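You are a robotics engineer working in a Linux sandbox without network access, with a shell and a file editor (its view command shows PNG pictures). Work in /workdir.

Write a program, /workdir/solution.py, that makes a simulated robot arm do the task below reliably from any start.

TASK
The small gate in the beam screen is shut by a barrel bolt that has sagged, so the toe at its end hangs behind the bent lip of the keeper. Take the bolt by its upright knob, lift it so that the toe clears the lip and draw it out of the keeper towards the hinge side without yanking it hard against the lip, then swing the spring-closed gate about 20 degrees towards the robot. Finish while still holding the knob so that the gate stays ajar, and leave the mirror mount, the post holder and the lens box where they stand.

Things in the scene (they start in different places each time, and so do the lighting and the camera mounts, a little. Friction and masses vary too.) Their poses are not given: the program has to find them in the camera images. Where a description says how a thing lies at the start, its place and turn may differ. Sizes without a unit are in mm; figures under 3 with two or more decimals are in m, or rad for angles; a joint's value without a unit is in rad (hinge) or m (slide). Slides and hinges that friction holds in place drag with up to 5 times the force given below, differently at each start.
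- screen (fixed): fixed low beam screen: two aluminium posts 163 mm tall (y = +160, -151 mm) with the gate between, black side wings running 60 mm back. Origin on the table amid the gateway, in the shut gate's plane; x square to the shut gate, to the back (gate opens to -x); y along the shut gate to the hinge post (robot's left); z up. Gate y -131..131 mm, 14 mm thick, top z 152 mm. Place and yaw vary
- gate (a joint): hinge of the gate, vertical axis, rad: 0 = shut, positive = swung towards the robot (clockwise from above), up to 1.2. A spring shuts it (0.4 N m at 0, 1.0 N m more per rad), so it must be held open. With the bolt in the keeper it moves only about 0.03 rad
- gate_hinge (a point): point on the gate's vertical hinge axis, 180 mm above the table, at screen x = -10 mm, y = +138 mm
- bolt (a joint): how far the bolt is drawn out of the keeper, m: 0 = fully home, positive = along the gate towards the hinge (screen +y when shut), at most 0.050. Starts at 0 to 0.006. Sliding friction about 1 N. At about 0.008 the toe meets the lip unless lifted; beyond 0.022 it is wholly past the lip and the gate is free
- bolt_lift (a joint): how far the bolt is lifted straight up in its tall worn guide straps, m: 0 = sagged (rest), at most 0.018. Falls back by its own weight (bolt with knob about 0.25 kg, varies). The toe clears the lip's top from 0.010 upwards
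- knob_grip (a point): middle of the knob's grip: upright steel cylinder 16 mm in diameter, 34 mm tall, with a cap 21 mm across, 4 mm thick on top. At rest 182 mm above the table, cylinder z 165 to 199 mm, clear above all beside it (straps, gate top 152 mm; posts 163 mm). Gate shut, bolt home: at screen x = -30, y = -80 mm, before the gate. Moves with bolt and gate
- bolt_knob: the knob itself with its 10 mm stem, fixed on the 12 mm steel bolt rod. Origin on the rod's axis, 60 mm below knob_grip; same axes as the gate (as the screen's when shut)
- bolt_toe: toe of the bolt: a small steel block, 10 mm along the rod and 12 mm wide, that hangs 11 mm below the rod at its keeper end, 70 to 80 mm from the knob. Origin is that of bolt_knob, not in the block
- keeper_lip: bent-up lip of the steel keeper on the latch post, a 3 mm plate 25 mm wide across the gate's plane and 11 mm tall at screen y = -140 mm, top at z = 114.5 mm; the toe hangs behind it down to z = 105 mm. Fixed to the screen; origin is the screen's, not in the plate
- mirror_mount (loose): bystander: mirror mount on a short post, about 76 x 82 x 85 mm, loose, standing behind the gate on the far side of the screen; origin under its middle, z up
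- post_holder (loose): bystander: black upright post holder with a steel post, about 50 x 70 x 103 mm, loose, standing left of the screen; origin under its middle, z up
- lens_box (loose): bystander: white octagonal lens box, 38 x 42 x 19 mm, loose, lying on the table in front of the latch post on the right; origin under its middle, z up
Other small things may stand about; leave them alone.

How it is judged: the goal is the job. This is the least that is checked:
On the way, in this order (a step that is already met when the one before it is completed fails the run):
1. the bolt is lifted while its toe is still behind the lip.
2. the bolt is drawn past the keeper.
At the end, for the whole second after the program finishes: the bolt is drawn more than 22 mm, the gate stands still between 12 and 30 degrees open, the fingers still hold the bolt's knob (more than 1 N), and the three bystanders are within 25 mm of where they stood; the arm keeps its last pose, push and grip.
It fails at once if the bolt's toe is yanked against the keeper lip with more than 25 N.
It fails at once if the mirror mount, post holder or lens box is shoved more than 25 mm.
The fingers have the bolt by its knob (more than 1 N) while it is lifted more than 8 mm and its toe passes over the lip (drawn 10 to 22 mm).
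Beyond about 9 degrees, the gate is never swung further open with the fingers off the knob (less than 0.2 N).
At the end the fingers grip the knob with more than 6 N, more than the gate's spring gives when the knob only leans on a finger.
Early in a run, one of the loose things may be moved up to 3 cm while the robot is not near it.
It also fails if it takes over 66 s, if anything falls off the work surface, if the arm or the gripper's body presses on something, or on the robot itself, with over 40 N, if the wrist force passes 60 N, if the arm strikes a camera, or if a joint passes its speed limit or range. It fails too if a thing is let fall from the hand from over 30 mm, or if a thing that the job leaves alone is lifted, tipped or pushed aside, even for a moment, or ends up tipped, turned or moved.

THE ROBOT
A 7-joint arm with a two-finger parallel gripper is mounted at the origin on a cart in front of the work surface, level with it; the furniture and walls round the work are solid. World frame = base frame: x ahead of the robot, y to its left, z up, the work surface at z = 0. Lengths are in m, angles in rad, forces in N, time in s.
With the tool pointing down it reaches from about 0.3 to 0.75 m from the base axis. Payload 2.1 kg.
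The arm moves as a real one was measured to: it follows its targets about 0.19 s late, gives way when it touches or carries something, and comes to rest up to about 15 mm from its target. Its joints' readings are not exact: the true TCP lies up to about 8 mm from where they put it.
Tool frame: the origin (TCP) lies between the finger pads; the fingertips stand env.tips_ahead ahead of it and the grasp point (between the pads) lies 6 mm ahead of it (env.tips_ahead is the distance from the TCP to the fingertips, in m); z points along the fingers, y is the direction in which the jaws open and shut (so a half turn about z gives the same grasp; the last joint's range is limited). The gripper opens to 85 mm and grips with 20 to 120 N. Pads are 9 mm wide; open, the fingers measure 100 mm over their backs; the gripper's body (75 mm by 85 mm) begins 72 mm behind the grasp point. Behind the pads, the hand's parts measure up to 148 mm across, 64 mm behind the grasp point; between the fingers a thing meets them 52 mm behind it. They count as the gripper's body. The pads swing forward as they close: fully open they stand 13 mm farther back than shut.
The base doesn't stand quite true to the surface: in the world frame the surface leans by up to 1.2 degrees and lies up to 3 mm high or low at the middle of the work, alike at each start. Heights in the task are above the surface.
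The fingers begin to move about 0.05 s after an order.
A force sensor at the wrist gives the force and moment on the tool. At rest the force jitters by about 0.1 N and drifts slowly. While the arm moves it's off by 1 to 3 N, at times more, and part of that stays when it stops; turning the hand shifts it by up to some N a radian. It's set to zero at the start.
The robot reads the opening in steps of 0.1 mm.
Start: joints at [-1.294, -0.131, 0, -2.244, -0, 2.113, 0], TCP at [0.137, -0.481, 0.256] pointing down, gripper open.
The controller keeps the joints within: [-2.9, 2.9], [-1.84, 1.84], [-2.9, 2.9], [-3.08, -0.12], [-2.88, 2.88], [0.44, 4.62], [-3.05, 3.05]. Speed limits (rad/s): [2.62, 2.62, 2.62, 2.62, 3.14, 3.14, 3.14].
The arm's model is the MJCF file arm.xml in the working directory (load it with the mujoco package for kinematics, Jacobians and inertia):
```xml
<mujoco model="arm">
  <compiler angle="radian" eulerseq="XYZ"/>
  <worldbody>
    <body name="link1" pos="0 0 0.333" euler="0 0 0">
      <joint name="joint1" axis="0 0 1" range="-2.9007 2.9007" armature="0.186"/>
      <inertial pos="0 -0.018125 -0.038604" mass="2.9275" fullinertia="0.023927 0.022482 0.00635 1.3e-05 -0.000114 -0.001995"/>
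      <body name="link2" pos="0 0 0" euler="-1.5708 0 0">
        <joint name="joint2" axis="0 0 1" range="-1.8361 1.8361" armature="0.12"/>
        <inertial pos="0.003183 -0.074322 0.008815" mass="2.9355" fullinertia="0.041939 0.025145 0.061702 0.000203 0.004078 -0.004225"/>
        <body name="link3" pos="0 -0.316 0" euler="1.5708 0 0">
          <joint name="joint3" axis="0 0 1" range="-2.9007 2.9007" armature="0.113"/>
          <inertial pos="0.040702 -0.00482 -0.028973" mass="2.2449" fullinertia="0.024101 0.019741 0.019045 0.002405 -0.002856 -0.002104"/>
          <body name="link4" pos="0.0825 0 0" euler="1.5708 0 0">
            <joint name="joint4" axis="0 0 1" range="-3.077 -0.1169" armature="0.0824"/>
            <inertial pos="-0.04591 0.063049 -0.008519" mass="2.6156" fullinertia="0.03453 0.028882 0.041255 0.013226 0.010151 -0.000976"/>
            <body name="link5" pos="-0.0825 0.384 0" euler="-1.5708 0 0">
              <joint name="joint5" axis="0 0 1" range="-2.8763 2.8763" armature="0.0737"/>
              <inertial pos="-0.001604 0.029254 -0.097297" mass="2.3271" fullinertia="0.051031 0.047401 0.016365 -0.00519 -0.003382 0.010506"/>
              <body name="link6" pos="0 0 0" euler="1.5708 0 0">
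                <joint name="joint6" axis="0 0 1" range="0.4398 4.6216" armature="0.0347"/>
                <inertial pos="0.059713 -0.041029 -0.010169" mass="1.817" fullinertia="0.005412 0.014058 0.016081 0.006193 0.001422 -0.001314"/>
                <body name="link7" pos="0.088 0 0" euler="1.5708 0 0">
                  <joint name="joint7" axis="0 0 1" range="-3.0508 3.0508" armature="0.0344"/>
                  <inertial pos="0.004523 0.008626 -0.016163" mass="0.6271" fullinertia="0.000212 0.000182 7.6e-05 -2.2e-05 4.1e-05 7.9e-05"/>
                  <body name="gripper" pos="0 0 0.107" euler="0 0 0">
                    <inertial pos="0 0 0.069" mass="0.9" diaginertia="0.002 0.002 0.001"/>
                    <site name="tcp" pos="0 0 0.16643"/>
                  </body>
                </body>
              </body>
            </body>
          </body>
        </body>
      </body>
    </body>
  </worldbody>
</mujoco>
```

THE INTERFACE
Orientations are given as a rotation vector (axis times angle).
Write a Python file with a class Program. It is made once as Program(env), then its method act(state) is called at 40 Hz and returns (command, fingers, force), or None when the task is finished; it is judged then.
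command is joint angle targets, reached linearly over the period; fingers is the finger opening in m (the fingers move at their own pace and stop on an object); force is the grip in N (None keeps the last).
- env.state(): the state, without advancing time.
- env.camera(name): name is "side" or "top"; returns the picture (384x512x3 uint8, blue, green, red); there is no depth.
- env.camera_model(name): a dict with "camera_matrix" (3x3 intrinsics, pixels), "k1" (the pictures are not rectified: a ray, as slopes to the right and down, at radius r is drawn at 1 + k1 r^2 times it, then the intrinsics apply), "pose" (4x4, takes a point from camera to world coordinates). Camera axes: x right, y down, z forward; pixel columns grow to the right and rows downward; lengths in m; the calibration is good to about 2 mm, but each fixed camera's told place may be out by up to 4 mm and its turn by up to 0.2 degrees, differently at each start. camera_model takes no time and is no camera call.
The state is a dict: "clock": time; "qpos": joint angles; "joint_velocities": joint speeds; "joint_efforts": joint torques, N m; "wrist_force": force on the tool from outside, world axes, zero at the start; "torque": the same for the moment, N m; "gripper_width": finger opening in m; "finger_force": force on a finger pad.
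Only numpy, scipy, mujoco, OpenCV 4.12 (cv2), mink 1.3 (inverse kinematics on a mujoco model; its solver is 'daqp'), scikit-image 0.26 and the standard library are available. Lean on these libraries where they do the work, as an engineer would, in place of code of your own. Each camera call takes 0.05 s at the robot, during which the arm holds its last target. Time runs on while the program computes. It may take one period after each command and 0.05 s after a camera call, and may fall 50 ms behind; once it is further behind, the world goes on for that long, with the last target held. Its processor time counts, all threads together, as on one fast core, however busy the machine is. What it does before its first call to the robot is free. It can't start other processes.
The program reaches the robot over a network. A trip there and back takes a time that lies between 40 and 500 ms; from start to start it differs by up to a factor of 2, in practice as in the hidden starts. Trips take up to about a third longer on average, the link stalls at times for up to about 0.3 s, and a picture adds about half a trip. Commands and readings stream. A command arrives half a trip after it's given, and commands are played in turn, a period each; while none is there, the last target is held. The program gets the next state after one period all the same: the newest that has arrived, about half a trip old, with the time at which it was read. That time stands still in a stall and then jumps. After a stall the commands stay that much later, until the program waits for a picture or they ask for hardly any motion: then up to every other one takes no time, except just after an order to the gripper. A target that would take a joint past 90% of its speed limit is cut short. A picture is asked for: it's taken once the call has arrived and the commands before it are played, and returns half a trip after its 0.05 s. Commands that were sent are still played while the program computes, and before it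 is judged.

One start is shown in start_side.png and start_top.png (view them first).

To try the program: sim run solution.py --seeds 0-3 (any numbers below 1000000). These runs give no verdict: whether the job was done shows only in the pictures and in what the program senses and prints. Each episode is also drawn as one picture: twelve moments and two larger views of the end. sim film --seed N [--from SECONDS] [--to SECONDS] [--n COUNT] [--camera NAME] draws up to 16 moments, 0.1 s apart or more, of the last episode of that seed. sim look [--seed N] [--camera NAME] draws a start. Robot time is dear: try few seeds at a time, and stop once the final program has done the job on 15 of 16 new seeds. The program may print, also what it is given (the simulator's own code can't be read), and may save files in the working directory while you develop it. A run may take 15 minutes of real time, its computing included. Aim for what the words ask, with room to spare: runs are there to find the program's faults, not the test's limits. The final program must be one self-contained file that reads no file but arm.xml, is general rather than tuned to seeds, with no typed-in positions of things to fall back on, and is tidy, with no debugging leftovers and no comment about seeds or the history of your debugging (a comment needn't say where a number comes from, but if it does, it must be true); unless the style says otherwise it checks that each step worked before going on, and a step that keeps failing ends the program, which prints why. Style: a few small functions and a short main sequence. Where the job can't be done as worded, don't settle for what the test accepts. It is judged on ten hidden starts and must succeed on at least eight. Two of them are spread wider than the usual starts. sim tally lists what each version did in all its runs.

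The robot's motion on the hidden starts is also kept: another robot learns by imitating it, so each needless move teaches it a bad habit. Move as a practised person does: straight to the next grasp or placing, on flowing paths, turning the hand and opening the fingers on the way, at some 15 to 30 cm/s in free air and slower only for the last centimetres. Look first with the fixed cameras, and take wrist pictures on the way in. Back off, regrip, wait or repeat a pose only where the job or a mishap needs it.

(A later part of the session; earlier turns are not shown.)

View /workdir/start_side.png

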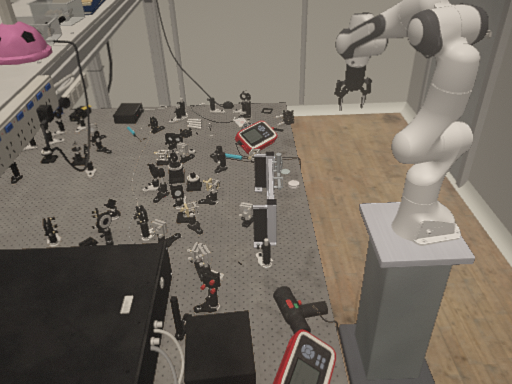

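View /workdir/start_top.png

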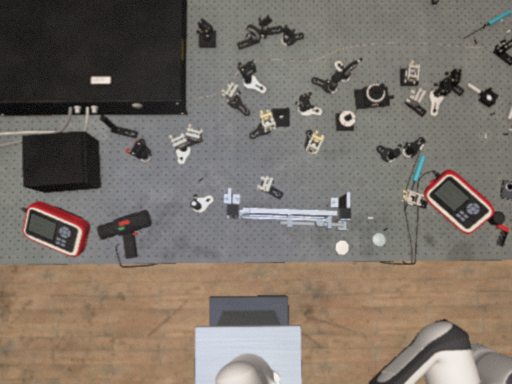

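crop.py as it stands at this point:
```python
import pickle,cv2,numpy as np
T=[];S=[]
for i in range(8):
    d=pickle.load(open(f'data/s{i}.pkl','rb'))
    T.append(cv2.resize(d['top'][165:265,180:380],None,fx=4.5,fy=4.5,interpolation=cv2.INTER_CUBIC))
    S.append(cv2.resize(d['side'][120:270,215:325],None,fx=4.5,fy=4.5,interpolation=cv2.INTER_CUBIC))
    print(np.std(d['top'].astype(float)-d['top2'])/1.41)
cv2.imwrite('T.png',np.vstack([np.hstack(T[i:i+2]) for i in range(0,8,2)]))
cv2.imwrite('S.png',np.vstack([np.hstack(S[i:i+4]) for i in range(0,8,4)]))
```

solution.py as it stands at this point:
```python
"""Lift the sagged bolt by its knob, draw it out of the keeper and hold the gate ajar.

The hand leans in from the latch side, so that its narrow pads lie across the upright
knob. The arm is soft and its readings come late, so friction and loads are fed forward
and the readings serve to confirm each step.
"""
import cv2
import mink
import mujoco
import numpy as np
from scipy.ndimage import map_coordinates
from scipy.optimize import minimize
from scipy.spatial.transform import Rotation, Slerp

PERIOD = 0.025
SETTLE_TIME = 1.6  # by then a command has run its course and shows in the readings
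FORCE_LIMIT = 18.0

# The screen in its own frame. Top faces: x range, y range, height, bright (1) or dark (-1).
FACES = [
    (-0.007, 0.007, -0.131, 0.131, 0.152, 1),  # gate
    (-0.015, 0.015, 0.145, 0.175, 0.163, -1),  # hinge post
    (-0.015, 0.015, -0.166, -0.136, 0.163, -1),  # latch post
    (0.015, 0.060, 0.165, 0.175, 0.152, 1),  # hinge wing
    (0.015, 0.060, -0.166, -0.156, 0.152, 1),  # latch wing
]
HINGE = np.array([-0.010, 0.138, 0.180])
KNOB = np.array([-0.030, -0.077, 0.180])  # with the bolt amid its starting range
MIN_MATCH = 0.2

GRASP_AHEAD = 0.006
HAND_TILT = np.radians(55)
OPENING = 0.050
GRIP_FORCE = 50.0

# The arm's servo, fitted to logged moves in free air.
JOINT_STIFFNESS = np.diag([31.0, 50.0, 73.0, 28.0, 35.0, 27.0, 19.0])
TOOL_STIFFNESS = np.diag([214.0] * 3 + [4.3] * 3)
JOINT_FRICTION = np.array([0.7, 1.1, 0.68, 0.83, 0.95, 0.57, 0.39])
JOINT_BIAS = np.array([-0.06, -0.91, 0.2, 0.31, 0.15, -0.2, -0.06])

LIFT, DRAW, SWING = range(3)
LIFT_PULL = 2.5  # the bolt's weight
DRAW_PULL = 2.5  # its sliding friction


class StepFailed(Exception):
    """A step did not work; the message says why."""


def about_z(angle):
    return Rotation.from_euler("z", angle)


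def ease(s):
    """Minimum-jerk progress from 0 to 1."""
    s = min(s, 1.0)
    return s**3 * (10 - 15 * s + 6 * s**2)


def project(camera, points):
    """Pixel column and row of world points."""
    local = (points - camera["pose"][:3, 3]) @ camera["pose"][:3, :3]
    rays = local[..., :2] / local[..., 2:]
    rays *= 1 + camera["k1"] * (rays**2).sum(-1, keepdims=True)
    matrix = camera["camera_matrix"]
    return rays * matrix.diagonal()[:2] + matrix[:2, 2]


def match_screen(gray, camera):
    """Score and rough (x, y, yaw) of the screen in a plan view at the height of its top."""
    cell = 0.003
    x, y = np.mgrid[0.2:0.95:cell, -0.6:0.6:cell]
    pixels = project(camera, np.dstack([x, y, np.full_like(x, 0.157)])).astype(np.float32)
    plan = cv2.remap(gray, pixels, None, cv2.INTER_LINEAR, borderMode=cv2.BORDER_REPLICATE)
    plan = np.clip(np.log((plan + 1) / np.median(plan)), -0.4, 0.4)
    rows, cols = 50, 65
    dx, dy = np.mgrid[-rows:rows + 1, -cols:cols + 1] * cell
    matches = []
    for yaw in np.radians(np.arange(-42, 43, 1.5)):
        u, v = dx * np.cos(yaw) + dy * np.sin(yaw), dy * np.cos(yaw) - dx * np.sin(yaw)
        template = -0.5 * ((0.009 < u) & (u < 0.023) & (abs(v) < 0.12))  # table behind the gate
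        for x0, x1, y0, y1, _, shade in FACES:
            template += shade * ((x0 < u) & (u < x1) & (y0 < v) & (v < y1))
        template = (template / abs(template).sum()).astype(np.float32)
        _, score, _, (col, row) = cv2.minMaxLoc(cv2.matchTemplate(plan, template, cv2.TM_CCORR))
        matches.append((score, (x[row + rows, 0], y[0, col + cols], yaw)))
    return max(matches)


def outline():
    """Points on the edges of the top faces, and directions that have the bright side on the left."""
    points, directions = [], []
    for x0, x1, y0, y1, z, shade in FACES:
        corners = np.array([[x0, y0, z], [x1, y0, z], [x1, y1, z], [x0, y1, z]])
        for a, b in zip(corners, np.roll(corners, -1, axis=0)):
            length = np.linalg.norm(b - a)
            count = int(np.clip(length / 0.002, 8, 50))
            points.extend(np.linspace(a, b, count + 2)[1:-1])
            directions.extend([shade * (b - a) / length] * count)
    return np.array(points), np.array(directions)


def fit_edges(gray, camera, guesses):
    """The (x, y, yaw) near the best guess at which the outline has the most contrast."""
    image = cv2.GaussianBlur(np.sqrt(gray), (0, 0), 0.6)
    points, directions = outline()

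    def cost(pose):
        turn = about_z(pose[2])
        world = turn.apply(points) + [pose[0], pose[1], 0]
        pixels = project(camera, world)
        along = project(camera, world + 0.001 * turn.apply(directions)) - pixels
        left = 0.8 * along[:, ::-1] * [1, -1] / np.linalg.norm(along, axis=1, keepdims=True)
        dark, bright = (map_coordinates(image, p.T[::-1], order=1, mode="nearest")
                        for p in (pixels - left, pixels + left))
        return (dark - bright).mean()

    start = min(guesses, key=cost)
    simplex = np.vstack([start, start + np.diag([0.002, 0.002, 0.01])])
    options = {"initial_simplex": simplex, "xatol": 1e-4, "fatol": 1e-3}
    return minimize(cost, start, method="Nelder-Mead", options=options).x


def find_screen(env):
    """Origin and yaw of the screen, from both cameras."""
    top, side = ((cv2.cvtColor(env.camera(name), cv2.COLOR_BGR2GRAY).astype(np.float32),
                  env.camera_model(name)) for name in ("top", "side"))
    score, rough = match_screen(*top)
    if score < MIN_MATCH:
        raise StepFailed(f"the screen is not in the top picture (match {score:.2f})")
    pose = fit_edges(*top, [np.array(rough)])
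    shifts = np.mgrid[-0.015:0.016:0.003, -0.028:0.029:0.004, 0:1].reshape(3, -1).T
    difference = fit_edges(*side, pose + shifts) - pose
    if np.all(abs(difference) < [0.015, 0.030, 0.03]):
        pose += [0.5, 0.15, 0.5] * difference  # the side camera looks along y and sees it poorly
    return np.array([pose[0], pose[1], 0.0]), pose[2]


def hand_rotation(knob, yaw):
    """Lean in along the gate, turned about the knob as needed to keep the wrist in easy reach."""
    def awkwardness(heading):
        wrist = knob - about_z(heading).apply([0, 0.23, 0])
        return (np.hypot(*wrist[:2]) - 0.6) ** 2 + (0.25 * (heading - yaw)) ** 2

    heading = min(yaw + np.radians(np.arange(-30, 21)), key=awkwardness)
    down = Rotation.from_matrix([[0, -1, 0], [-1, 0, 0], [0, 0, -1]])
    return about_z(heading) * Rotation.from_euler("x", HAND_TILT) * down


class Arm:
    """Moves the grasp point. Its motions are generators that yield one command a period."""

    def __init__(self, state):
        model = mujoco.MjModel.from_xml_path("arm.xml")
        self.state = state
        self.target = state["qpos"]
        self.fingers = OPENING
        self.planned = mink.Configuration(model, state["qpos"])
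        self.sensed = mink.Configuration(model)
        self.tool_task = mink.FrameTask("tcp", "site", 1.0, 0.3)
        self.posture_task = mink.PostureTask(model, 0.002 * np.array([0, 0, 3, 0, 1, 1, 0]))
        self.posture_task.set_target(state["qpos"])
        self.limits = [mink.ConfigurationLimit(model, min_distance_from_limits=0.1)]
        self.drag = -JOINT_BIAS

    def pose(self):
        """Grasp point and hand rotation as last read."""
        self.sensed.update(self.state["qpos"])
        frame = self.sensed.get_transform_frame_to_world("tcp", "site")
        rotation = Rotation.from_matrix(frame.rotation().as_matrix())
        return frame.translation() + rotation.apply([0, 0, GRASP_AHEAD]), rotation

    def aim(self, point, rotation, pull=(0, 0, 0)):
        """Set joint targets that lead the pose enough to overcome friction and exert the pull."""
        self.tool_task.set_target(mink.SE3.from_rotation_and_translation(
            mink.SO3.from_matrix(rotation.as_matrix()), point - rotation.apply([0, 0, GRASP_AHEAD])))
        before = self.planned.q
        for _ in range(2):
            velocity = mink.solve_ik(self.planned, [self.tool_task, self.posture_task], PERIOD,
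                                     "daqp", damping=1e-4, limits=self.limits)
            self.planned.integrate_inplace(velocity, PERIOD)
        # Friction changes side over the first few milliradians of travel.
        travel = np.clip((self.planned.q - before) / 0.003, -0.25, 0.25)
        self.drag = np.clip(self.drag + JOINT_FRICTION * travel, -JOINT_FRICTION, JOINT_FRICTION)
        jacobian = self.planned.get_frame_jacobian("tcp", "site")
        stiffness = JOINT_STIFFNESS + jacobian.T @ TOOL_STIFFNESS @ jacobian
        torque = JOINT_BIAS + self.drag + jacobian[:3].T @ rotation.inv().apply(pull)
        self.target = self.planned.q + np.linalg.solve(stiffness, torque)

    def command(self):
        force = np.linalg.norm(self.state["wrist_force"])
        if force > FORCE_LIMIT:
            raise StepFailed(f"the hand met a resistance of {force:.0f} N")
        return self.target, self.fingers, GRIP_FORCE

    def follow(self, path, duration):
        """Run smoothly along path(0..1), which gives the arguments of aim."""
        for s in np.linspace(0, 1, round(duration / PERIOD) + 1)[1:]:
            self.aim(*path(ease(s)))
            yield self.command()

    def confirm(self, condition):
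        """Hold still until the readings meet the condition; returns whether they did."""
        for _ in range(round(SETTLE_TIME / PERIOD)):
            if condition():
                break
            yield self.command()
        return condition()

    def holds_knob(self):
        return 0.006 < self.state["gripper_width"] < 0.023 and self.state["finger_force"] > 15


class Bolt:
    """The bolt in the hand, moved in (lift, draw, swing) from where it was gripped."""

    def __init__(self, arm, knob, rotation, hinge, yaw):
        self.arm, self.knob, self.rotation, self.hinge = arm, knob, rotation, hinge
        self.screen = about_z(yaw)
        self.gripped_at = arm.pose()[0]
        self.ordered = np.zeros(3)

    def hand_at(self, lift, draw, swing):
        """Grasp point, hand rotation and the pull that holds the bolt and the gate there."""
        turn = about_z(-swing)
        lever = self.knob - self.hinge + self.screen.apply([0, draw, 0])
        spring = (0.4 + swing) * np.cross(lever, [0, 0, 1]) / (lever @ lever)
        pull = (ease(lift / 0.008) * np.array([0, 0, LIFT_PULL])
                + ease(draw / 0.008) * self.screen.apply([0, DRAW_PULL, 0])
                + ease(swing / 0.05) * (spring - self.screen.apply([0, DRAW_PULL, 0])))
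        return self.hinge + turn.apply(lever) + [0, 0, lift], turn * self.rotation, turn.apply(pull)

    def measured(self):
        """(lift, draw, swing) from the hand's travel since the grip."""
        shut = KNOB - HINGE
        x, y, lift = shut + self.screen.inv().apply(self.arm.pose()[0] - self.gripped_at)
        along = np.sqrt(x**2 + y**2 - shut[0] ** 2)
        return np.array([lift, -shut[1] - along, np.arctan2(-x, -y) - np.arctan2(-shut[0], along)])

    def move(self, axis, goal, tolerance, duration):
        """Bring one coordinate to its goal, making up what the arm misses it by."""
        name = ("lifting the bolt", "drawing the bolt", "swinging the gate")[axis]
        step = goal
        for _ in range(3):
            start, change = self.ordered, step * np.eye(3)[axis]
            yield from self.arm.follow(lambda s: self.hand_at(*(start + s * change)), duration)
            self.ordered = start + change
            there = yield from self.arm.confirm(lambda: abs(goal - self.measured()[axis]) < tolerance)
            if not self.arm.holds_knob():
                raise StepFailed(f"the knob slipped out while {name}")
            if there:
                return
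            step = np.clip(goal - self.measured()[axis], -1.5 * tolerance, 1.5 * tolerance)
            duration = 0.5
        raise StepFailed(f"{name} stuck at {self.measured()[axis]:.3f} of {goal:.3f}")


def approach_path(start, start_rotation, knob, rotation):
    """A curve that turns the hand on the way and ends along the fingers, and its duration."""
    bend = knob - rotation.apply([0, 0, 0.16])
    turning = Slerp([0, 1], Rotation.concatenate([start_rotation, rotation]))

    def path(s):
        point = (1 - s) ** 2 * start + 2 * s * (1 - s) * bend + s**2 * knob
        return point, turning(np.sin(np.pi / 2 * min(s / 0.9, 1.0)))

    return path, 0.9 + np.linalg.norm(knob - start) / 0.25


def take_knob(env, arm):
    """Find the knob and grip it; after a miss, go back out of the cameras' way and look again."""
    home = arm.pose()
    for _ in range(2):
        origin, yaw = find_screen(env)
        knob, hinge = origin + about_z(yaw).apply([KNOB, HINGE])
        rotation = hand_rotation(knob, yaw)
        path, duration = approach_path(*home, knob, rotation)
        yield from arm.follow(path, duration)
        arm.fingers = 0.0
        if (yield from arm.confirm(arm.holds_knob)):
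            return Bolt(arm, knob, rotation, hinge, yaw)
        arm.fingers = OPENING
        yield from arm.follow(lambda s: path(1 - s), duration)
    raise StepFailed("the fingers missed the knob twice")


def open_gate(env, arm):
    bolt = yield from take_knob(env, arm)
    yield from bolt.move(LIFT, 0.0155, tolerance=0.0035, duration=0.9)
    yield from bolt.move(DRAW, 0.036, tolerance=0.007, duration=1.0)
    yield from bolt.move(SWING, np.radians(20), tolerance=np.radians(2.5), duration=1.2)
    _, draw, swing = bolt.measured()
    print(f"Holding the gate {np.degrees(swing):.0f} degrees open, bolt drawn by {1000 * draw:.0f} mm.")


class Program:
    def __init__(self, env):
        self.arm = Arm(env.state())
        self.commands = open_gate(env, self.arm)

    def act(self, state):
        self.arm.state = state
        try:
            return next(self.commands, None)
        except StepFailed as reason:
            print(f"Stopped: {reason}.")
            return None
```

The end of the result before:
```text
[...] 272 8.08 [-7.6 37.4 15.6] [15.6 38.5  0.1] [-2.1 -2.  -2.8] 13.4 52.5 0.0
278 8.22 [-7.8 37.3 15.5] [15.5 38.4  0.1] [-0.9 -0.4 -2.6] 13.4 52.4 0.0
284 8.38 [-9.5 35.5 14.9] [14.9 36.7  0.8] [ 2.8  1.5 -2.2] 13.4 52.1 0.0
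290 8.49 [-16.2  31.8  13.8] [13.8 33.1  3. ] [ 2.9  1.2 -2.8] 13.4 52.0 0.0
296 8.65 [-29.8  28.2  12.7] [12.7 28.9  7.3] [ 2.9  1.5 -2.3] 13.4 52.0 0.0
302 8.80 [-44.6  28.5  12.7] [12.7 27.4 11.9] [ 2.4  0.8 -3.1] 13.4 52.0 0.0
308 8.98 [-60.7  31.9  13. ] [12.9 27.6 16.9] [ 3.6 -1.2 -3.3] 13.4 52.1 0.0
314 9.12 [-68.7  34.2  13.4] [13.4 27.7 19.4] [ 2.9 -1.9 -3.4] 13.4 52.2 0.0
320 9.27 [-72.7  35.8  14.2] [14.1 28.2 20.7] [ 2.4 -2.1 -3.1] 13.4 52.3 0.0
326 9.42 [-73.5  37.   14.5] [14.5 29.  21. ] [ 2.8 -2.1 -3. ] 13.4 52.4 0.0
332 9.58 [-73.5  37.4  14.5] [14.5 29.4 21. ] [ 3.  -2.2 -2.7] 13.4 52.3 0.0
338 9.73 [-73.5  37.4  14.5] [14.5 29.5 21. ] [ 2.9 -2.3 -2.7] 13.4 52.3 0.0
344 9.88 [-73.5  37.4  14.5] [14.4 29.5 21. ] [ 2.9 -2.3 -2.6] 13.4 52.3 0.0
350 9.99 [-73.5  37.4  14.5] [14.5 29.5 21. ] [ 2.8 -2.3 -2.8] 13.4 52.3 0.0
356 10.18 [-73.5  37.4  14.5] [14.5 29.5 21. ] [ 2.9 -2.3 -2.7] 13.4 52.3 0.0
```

```bash
cd /workdir; python - <<'E'
s=open('solution.py').read()
def rep(a,b):
    global s
    assert s.count(a)==1,a
    s=s.replace(a,b)
rep('''LIFT, DRAW, SWING = range(3)
''','''# The three steps with the knob in hand: what each aims for, and the least that will do.
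LIFT, DRAW, SWING = range(3)
STEP_NAMES = ("lifting the bolt", "drawing the bolt", "swinging the gate")
GOAL = np.array([0.015, 0.035, np.radians(20)])
ENOUGH = np.array([0.012, 0.027, np.radians(17)])
''')
rep('''(spring - self.screen.apply([0, DRAW_PULL, 0])))''','spring)')
a=s.index('    def move(self, axis'); b=s.index('def approach_path')
s=s[:a]+'''    def shift(self, step, amount, duration):
        start, change = self.ordered, amount * np.eye(3)[step]
        yield from self.arm.follow(lambda s: self.hand_at(*(start + s * change)), duration)
        self.ordered = start + change

    def lacking(self, step):
        """Which of this step and the one before it fall short."""
        short = self.measured() < ENOUGH
        return [i for i in range(max(step - 1, 0), step + 1) if short[i]]

    def move(self, step, duration):
        """Do a step and check it, making up a shortfall twice at most."""
        yield from self.shift(step, GOAL[step], duration)
        for tries_left in (2, 1, 0):
            done = yield from self.arm.confirm(lambda: not self.lacking(step))
            if not self.arm.holds_knob():
                raise StepFailed(f"the knob slipped out while {STEP_NAMES[step]}")
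            if done:
                return
            short = self.lacking(step)[0]
            reached, goal = self.measured()[short], GOAL[short]
            if not tries_left:
                raise StepFailed(f"{STEP_NAMES[short]} stuck at {reached / goal:.0%} of the way")
            yield from self.shift(short, min(goal - reached, goal / 4), 0.5)


'''+s[b:]
a=s.index('    yield from bolt.move(LIFT'); b=s.index('class Program')
s=s[:a]+'''    yield from bolt.move(LIFT, duration=0.9)
    yield from bolt.move(DRAW, duration=1.0)
    yield from bolt.move(SWING, duration=1.2)
    yield from arm.confirm(arm.is_still)
    _, draw, swing = bolt.measured()
    print(f"Gate {np.degrees(swing):.0f} degrees open, bolt drawn by {1000 * draw:.0f} mm, "
          f"knob held with {arm.state['finger_force']:.0f} N.")


'''+s[b:]
rep('''        force = np.linalg.norm(self.state["wrist_force"])
        if force > FORCE_LIMIT:
            raise StepFailed(f"the hand met a resistance of {force:.0f} N")
''','')
rep('''    def pose(self):''','''    def sense(self, state):
        """Take in a state, and give up if the hand keeps pressing on something."""
        if state["clock"] > self.state["clock"]:
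            self.strain += 0.3 * (np.linalg.norm(state["wrist_force"]) - self.strain)
        self.state = state
        if self.strain > FORCE_LIMIT:
            raise StepFailed(f"the hand met a resistance of {self.strain:.0f} N")

    def pose(self):''')
rep('''        self.target = state["qpos"]
''','''        self.strain = 0.0
        self.target = state["qpos"]
''')
rep('''        self.arm.state = state
        try:
''','''        try:
            self.arm.sense(state)
''')
rep('''    def holds_knob(self):''','''    def grip(self):
        """Shut the fingers, slowing as they near the knob; returns whether they have it."""
        for self.fingers in np.geomspace(OPENING, 0.011, 22):
            yield self.command()
        self.fingers = 0.0
        return (yield from self.confirm(self.holds_knob))

    def is_still(self):
        return abs(self.state["joint_velocities"]).max() < 0.01

    def holds_knob(self):''')
rep('''        for self.fingers in np.geomspace(OPENING, 0.011, 22):
''','''        for width in np.geomspace(OPENING, 0.011, 22):
            self.fingers = width
''')
rep('''        arm.fingers = 0.0
        if (yield from arm.confirm(arm.holds_knob)):''','''        if (yield from arm.grip()):''')
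rep("GRIP_FORCE = 50.0","GRIP_FORCE = 40.0")
open('solution.py','w').write(s)
E
sed -i '/^        s.arm.state=st$/d; s/^        b=G.get(.b.)$/        s.arm.state=st; b=G.get("b")/' wrap.txt
cat > ends.py <<'E'
import pickle,glob,numpy as np,cv2
from solution import *
np.set_printoptions(precision=1,suppress=True,linewidth=200)
ims=[]
for f in sorted(glob.glob('data/r_*')):
    D=pickle.load(open(f,'rb')); L=D['log']; o,yaw=D['s']
    M=np.array([l['meas'] for l in L])*[1e3,1e3,57.3]; F=np.array([l['wrist_force'] for l in L]); n=np.linalg.norm(F,axis=1)
    pre=np.array([l['gripper_width']>.04 for l in L]); ov=(M[:,1]>2)&(M[:,1]<22)
    print(f,'end',M[-1],'minlift %.1f'%M[ov,0].min(),'draw in swing',np.array([M[M[:,2]>2,1].min(),M[:,1].max()]),'Fappr %.1f Flip %.1f'%(n[pre].max(),n[ov].max()),'peak',F[n.argmax()],'at',M[n.argmax()],'creep',M[-1]-M[-45])
    r=[]
    for c,off in(('top',(95,55)),('side',(35,30))):
        u=project(D[c+'_m'],L[-1]['pm']); p=u.astype(int)-off; w,h,k=(140,110,4) if c=='top' else (55,55,8)
        if c=='side': p=u.astype(int)-[27,25]
        im=cv2.resize(D[c][p[1]:p[1]+h,p[0]:p[0]+w],None,fx=k,fy=k,interpolation=cv2.INTER_CUBIC)
        if c=='top':
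            for a in(12,20,30):
                P=o+about_z(yaw).apply(HINGE+about_z(-np.radians(a)).apply(np.linspace([0,.1,.152],[0,-.131,.152],8)-HINGE))
                for q in project(D['top_m'],P): cv2.circle(im,tuple(((q-p+.5)*k).astype(int).tolist()),2,(0,160,0) if a==20 else (0,0,255),-1)
        r.append(im)
    ims.append(np.hstack(r))
if len(ims)%2: ims.append(ims[0]*0)
cv2.imwrite('T.png',np.vstack([np.hstack(ims[i:i+2]) for i in range(0,len(ims),2)]))
E
cat solution.py wrap.txt > dev.py; rm data/r_*; sim run dev.py --seeds 2-7; python ends.py
```

View /workdir/T.png

```text
seed 2: ran (14.72 s, 0.11 s of it while the program computed)
  peaks (forces smoothed over 0.04 s; joint_speed as a share of its limit): {'wrist_N': 8.57, 'joint_speed': 0.26}
  printed:
    grip err mm [-4.5  2.6 -3.7] w 0.014746 F [-5.5 -0.   5.1]
    Gate 19 degrees open, bolt drawn by 45 mm, knob held with 40 N.
    data/r_382094.pkl (array([ 0.54040138, -0.0290324 ,  0.        ]), np.float64(-0.19641384116027363)) [18.8 45.5 18.8]
seed 3: ran (13.82 s, 0.11 s of it while the program computed)
  peaks (forces smoothed over 0.04 s; joint_speed as a share of its limit): {'wrist_N': 6.29, 'joint_speed': 0.42}
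  printed:
    grip err mm [-1.9 -0.7  0.4] w 0.014443000000000001 F [-1.9  0.2 -0.5]
    Gate 20 degrees open, bolt drawn by 37 mm, knob held with 40 N.
    data/r_397508.pkl (array([ 0.48367363, -0.20812169,  0.        ]), np.float64(0.1586941921229586)) [13.3 36.8 20.4]
seed 4: ran (15.08 s, 0.11 s of it while the program computed)
  peaks (forces smoothed over 0.04 s; joint_speed as a share of its limit): {'wrist_N': 5.33, 'joint_speed': 0.27}
  printed:
    grip err mm [-0.5  0.2  0.2] w 0.01414 F [-0.6  0.1 -0.6]
    Gate 20 degrees open, bolt drawn by 38 mm, knob held with 41 N.
    data/r_398625.pkl (array([ 0.55414377, -0.0847284 ,  0.        ]), np.float64(0.09362069661437064)) [13.9 37.5 19.8]
seed 5: ran (15.53 s, 0.11 s of it while the program computed)
  peaks (forces smoothed over 0.04 s; joint_speed as a share of its limit): {'wrist_N': 5.69, 'joint_speed': 0.26}
  printed:
    grip err mm [-1.4 -0.5  0.4] w 0.01515 F [-1.8 -0.5  0.7]
    Gate 20 degrees open, bolt drawn by 36 mm, knob held with 41 N.
    data/r_371833.pkl (array([ 0.51013935, -0.04252222,  0.        ]), np.float64(0.08562279255426608)) [13.  35.7 20. ]
seed 6: ran (13.78 s, 0.12 s of it while the program computed)
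  peaks (forces smoothed over 0.04 s; joint_speed as a share of its limit): {'wrist_N': 6.86, 'joint_speed': 0.25}
  printed:
    grip err mm [-1.5 -0.9  0.7] w 0.014544 F [-1.5  0.4  0. ]
    Gate 20 degrees open, bolt drawn by 37 mm, knob held with 41 N.
    data/r_380545.pkl (array([ 0.48867741, -0.06670127,  0.        ]), np.float64(0.15021528522523928)) [13.7 37.3 20. ]
seed 7: ran (15.7 s, 0.12 s of it while the program computed)
  peaks (forces smoothed over 0.04 s; joint_speed as a share of its limit): {'wrist_N': 5.75, 'joint_speed': 0.25}
  printed:
    grip err mm [-1.8 -0.7  0.6] w 0.015049 F [-1.3  0.8 -1.2]
    Gate 20 degrees open, bolt drawn by 40 mm, knob held with 40 N.
    data/r_398343.pkl (array([ 0.48453073, -0.06121918,  0.        ]), np.float64(0.08969986522666473)) [12.8 40.2 19.9]
seed 2 drawn, picture: /workdir/pics/film_21_2.png
seed 3 drawn, picture: /workdir/pics/film_21_3.png
seed 4 drawn, picture: /workdir/pics/film_21_4.png
seed 5 drawn, picture: /workdir/pics/film_21_5.png
seed 6 drawn, picture: /workdir/pics/film_21_6.png
seed 7 drawn, picture: /workdir/pics/film_21_7.png
6 run
data/r_371833.pkl end [13.  35.7 20. ] minlift 13.3 draw in swing [34.6 35.8] Fappr 2.9 Flip 6.6 peak [-2.5  0.4 -6.3] at [18.3 -0.  -0.1] creep [-0. -0.  0.]
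data/r_380545.pkl end [13.7 37.3 20. ] minlift 13.9 draw in swing [36.  37.3] Fappr 2.5 Flip 5.3 peak [-3.1  1.4 -8.9] at [18.3 -0.  -0.2] creep [-0. -0. -0.]
data/r_382094.pkl end [18.8 45.5 18.8] minlift 17.7 draw in swing [40.6 45.5] Fappr 2.2 Flip 5.6 peak [ -3.2   3.3 -10.7] at [18.5  0.1 -0.1] creep [-0.  0.  0.]
data/r_397508.pkl end [13.3 36.8 20.4] minlift 13.2 draw in swing [35.2 37.5] Fappr 2.3 Flip 5.3 peak [-1.9  0.3 -7.3] at [18.3 -0.2 -0.1] creep [-0.  0.  0.]
data/r_398343.pkl end [12.8 40.2 19.9] minlift 12.9 draw in swing [38.8 40.2] Fappr 2.2 Flip 5.0 peak [-6.2 -1.2  2.3] at [0. 0. 0.] creep [ 0. -0.  0.]
data/r_398625.pkl end [13.9 37.5 19.8] minlift 13.7 draw in swing [36.1 37.5] Fappr 2.7 Flip 5.4 peak [-1.3  1.4 -6.3] at [18.2  0.  -0.1] creep [ 0. -0. -0.]
```

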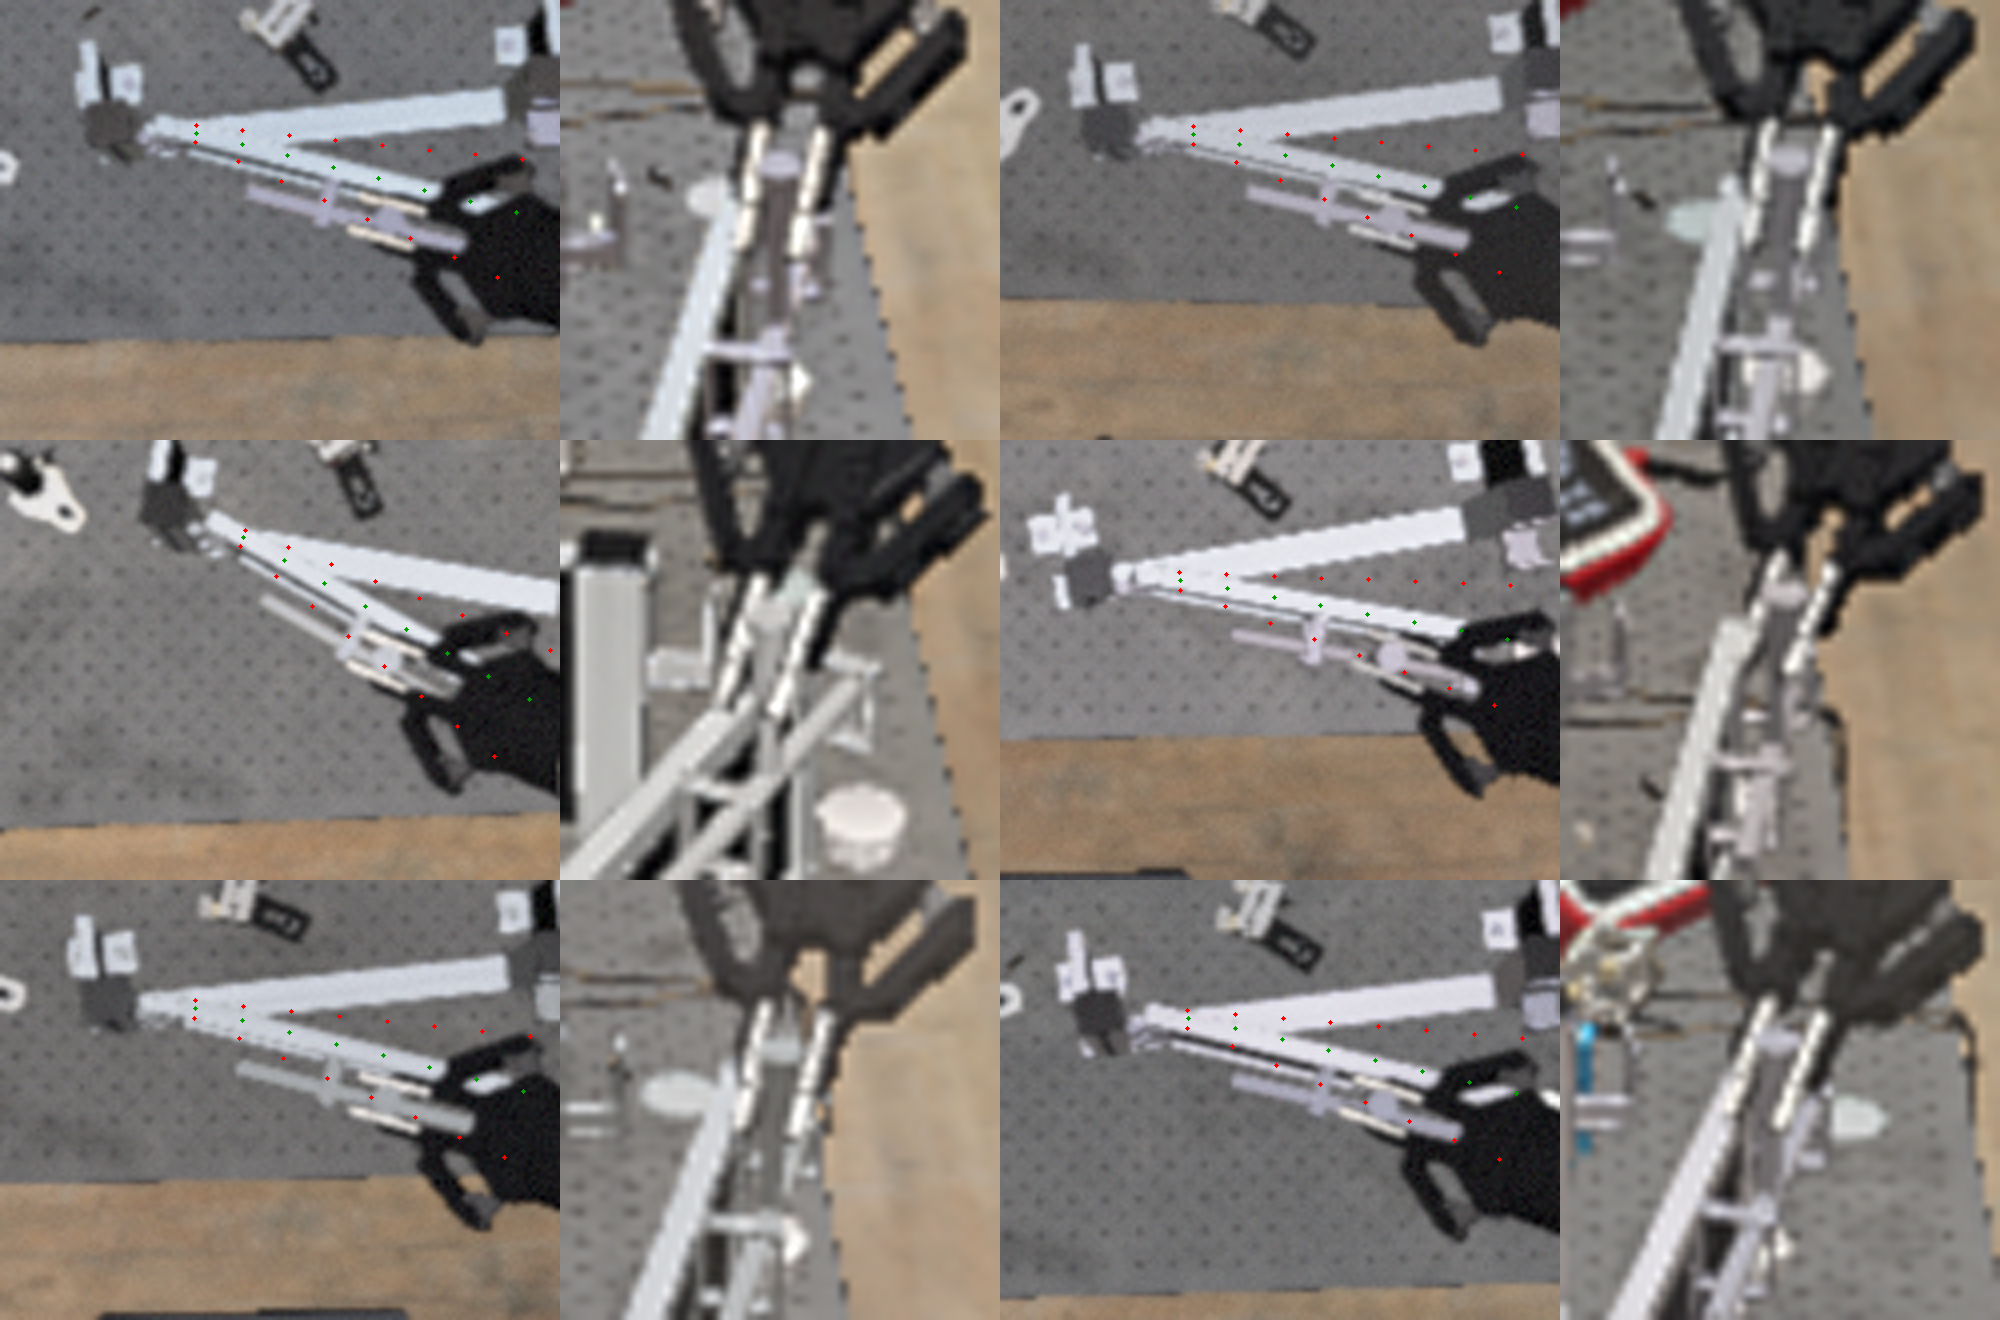

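```bash
cd /workdir; sed -i 's/^GOAL = np.array(\[0.015, 0.035,/GOAL = np.array([0.015, 0.034,/' solution.py; cat > off.py <<'E'
import pickle,itertools
from solution import *
np.set_printoptions(precision=2,suppress=True,linewidth=200)
for i in range(8):
    d=pickle.load(open(f'data/s{i}.pkl','rb')); g=cv2.cvtColor(d['top'],cv2.COLOR_BGR2GRAY).astype(np.float32); m=d['top_m']
    s,p=match_screen(g,m); u=project(m,np.array([p[0],p[1],.15])).astype(int); h=g.copy(); h[u[1]-35:u[1]+35,u[0]-75:u[0]+75]=np.median(g)
    o=[match_screen(np.clip(g*k,0,255),m) for k in(.4,1.6)]
    print('score %.2f  without screen %.2f  dim/bright'%(s,match_screen(h,m)[0]),[(round(a,2),(np.array(b)-p)*1e3) for a,b in o])
q0=np.array([-1.294,-0.131,0,-2.244,0,2.113,0])
for x,y,yaw in itertools.product((.44,.60),(-.28,.16),(-22,22)):
    a=Arm(dict(qpos=q0)); S=about_z(np.radians(yaw)); k,h=np.array([x,y,0])+S.apply([KNOB,HINGE]); R=hand_rotation(k,np.radians(yaw))
    path,T=approach_path(*a.pose(),k,R); Q=[c[0] for c in a.follow(path,T)]; err=lambda:np.linalg.norm(a.tool_task.compute_error(a.planned)[:3])*1e3; e=err(); qa=a.planned.q
    v=np.linalg.norm(np.diff([path(ease(s))[0] for s in np.linspace(0,1,101)],axis=0),axis=1).max()*100/T
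    b=Bolt(a,k,R,h,np.radians(yaw))
    for j in range(3): Q+=[c[0] for c in b.shift(j,GOAL[j],1.1)]
    print(x,y,yaw,'err %.1f %.1f'%(e,err()),qa,a.planned.q,'qd %.1f v %.2f T %.1f'%(abs(np.diff(Q,axis=0)).max()*40,v,T))
E
python off.py
```

```text
score 0.30  without screen 0.12  dim/bright [(0.3, array([0., 0., 0.])), (0.22, array([0., 0., 0.]))]
score 0.30  without screen 0.11  dim/bright [(0.3, array([0., 0., 0.])), (0.24, array([0., 0., 0.]))]
score 0.30  without screen 0.12  dim/bright [(0.3, array([0., 0., 0.])), (0.23, array([0., 0., 0.]))]
score 0.30  without screen 0.12  dim/bright [(0.29, array([0., 0., 0.])), (0.22, array([0., 0., 0.]))]
score 0.31  without screen 0.12  dim/bright [(0.31, array([0., 0., 0.])), (0.28, array([0., 0., 0.]))]
score 0.30  without screen 0.11  dim/bright [(0.3, array([0., 0., 0.])), (0.28, array([0., 0., 0.]))]
score 0.30  without screen 0.12  dim/bright [(0.3, array([0., 0., 0.])), (0.3, array([0., 0., 0.]))]
score 0.30  without screen 0.11  dim/bright [(0.3, array([0., 0., 0.])), (0.28, array([3., 0., 0.]))]
0.44 -0.28 -22 err 0.0 0.0 [-1.12  0.43  0.04 -1.85  0.7   1.58  0.65] [-1.13  0.02  0.   -2.41  0.92  1.83  0.69] qd 1.1 v 0.27 T 2.1
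0.44 -0.28 22 err 0.0 0.0 [-0.96  0.91  0.05 -1.03  0.47  1.12  0.59] [-1.11  0.47  0.03 -1.75  0.59  1.44  0.59] qd 4.9 v 0.34 T 2.2
0.44 0.16 -22 err 0.0 6.2 [-0.25 -0.13 -0.01 -2.64  1.02  1.93  0.67] [-0.32 -0.56  0.36 -2.98  1.52  2.1   0.86] qd 3.3 v 0.39 T 3.4
0.44 0.16 22 err 0.0 0.0 [-0.24  0.29  0.02 -2.07  0.67  1.6   0.57] [-0.25 -0.12 -0.01 -2.57  0.89  1.81  0.65] qd 0.8 v 0.41 T 3.5
0.6 -0.28 -22 err 0.0 0.0 [-0.94  0.56  0.06 -1.68  0.91  1.77  0.9 ] [-0.83  0.15  0.01 -2.27  1.23  2.12  0.87] qd 0.9 v 0.34 T 2.6
0.6 -0.28 22 err 69.1 0.0 [-1.    0.88  0.27 -1.17  0.5   1.45  0.89] [-0.95  0.59  0.06 -1.58  0.82  1.63  0.87] qd 44.7 v 0.38 T 2.8
0.6 0.16 -22 err 0.0 0.0 [-0.2   0.22  0.02 -2.2   1.1   1.98  0.8 ] [ 0.08 -0.08 -0.   -2.55  1.54  2.36  0.85] qd 0.7 v 0.41 T 3.8
0.6 0.16 22 err 0.0 0.0 [-0.26  0.54  0.05 -1.7   0.85  1.7   0.83] [-0.19  0.12  0.01 -2.3   1.13  2.01  0.82] qd 0.9 v 0.42 T 3.8
```

```bash
cd /workdir; python - <<'E'
s=open('solution.py').read()
for a,b in [("return (np.hypot(*wrist[:2]) - 0.6) ** 2 + (0.25 * (heading - yaw)) ** 2","return ((np.hypot(*wrist[:2]) - 0.57) / 0.09) ** 4 + ((heading - yaw) / 0.2) ** 2"),
("np.arange(-30, 21)","np.arange(-50, 26)"),("MIN_MATCH = 0.2","MIN_MATCH = 0.17"),("0.9 + np.linalg.norm(knob - start) / 0.25","0.8 + np.linalg.norm(knob - start) / 0.22")]:
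    assert a in s; s=s.replace(a,b)
open('solution.py','w').write(s)
E
sed -i 's/for i in range(8)/for i in range(0)/; s/(.44,.60),(-.28,.16),(-22,22)/(.44,.52,.60),(-.28,-.06,.16),(-22,22)/; s/print(x,y,yaw,/print(x,y,yaw,round(np.degrees(np.arctan2(-R.as_matrix()[0,2],R.as_matrix()[1,2]))-yaw),/' off.py; python off.py
```

```text
0.44 -0.28 -22 -2 err 0.0 0.0 [-1.12  0.44  0.04 -1.84  0.69  1.56  0.65] [-1.13  0.03  0.   -2.39  0.91  1.82  0.69] qd 1.1 v 0.26 T 2.1
0.44 -0.28 22 -32 err 0.0 0.0 [-1.03  0.72  0.05 -1.37  0.59  1.35  0.68] [-1.16  0.33  0.03 -1.96  0.73  1.61  0.67] qd 1.6 v 0.30 T 2.3
0.44 -0.06 -22 10 err 0.0 0.0 [-0.78  0.08  0.01 -2.36  0.77  1.73  0.58] [-0.71 -0.37 -0.03 -2.84  1.03  1.94  0.72] qd 0.7 v 0.31 T 2.8
0.44 -0.06 22 -2 err 0.0 0.0 [-0.64  0.47  0.03 -1.76  0.49  1.4   0.48] [-0.76  0.11  0.01 -2.27  0.64  1.6   0.53] qd 0.9 v 0.35 T 2.9
0.44 0.16 -22 25 err 0.0 0.0 [-0.25 -0.09 -0.01 -2.58  0.96  1.88  0.65] [ 0.04 -0.5  -0.03 -2.96  1.35  2.23  0.85] qd 0.7 v 0.36 T 3.7
0.44 0.16 22 0 err 0.0 0.0 [-0.26  0.24  0.02 -2.14  0.73  1.66  0.6 ] [-0.26 -0.18 -0.02 -2.65  0.95  1.87  0.68] qd 0.7 v 0.38 T 3.7
0.52 -0.28 -22 -7 err 0.0 0.0 [-1.03  0.5   0.05 -1.75  0.8   1.65  0.77] [-0.98  0.08  0.01 -2.34  1.07  1.95  0.78] qd 1.0 v 0.29 T 2.4
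0.52 -0.28 22 -45 err 0.0 0.0 [-0.98  0.73  0.06 -1.38  0.75  1.53  0.85] [-1.05  0.31  0.03 -2.02  0.94  1.81  0.81] qd 1.3 v 0.32 T 2.7
0.52 -0.06 -22 3 err 0.0 0.0 [-0.69  0.17  0.02 -2.26  0.92  1.82  0.69] [-0.54 -0.25 -0.02 -2.73  1.25  2.12  0.79] qd 0.8 v 0.33 T 3.0
0.52 -0.06 22 -12 err 0.0 0.0 [-0.63  0.58  0.04 -1.6   0.62  1.45  0.65] [-0.7   0.18  0.02 -2.19  0.8   1.7   0.66] qd 0.8 v 0.36 T 3.1
0.52 0.16 -22 18 err 0.0 0.0 [-0.22  0.05  0.   -2.42  1.06  1.96  0.72] [ 0.08 -0.29 -0.01 -2.78  1.51  2.33  0.83] qd 0.7 v 0.37 T 3.8
0.52 0.16 22 -1 err 0.0 0.0 [-0.25  0.43  0.04 -1.86  0.74  1.61  0.69] [-0.23  0.02  0.   -2.42  0.99  1.88  0.72] qd 0.8 v 0.39 T 3.9
0.6 -0.28 -22 -14 err 0.0 0.0 [-0.94  0.56  0.06 -1.68  0.91  1.77  0.9 ] [-0.83  0.15  0.01 -2.27  1.23  2.12  0.87] qd 0.9 v 0.32 T 2.8
0.6 -0.28 22 -50 err 0.0 0.0 [-0.9   0.85  0.08 -1.2   0.82  1.59  1.  ] [-0.94  0.38  0.04 -1.93  1.05  1.93  0.91] qd 1.2 v 0.34 T 3.0
0.6 -0.06 -22 0 err 0.0 0.0 [-0.62  0.3   0.03 -2.08  0.99  1.88  0.79] [-0.43 -0.08 -0.   -2.55  1.36  2.22  0.83] qd 0.8 v 0.35 T 3.3
0.6 -0.06 22 -26 err 0.0 0.0 [-0.61  0.64  0.06 -1.52  0.78  1.59  0.83] [-0.62  0.21  0.02 -2.16  1.01  1.89  0.8 ] qd 0.9 v 0.37 T 3.4
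0.6 0.16 -22 6 err 0.0 0.0 [-0.17  0.14  0.01 -2.31  1.23  2.1   0.82] [ 0.15 -0.12 -0.   -2.61  1.74  2.51  0.83] qd 0.8 v 0.38 T 4.0
0.6 0.16 22 -11 err 0.0 0.0 [-0.26  0.55  0.05 -1.69  0.84  1.68  0.83] [-0.19  0.13  0.01 -2.29  1.12  2.    0.82] qd 0.9 v 0.39 T 4.1
```

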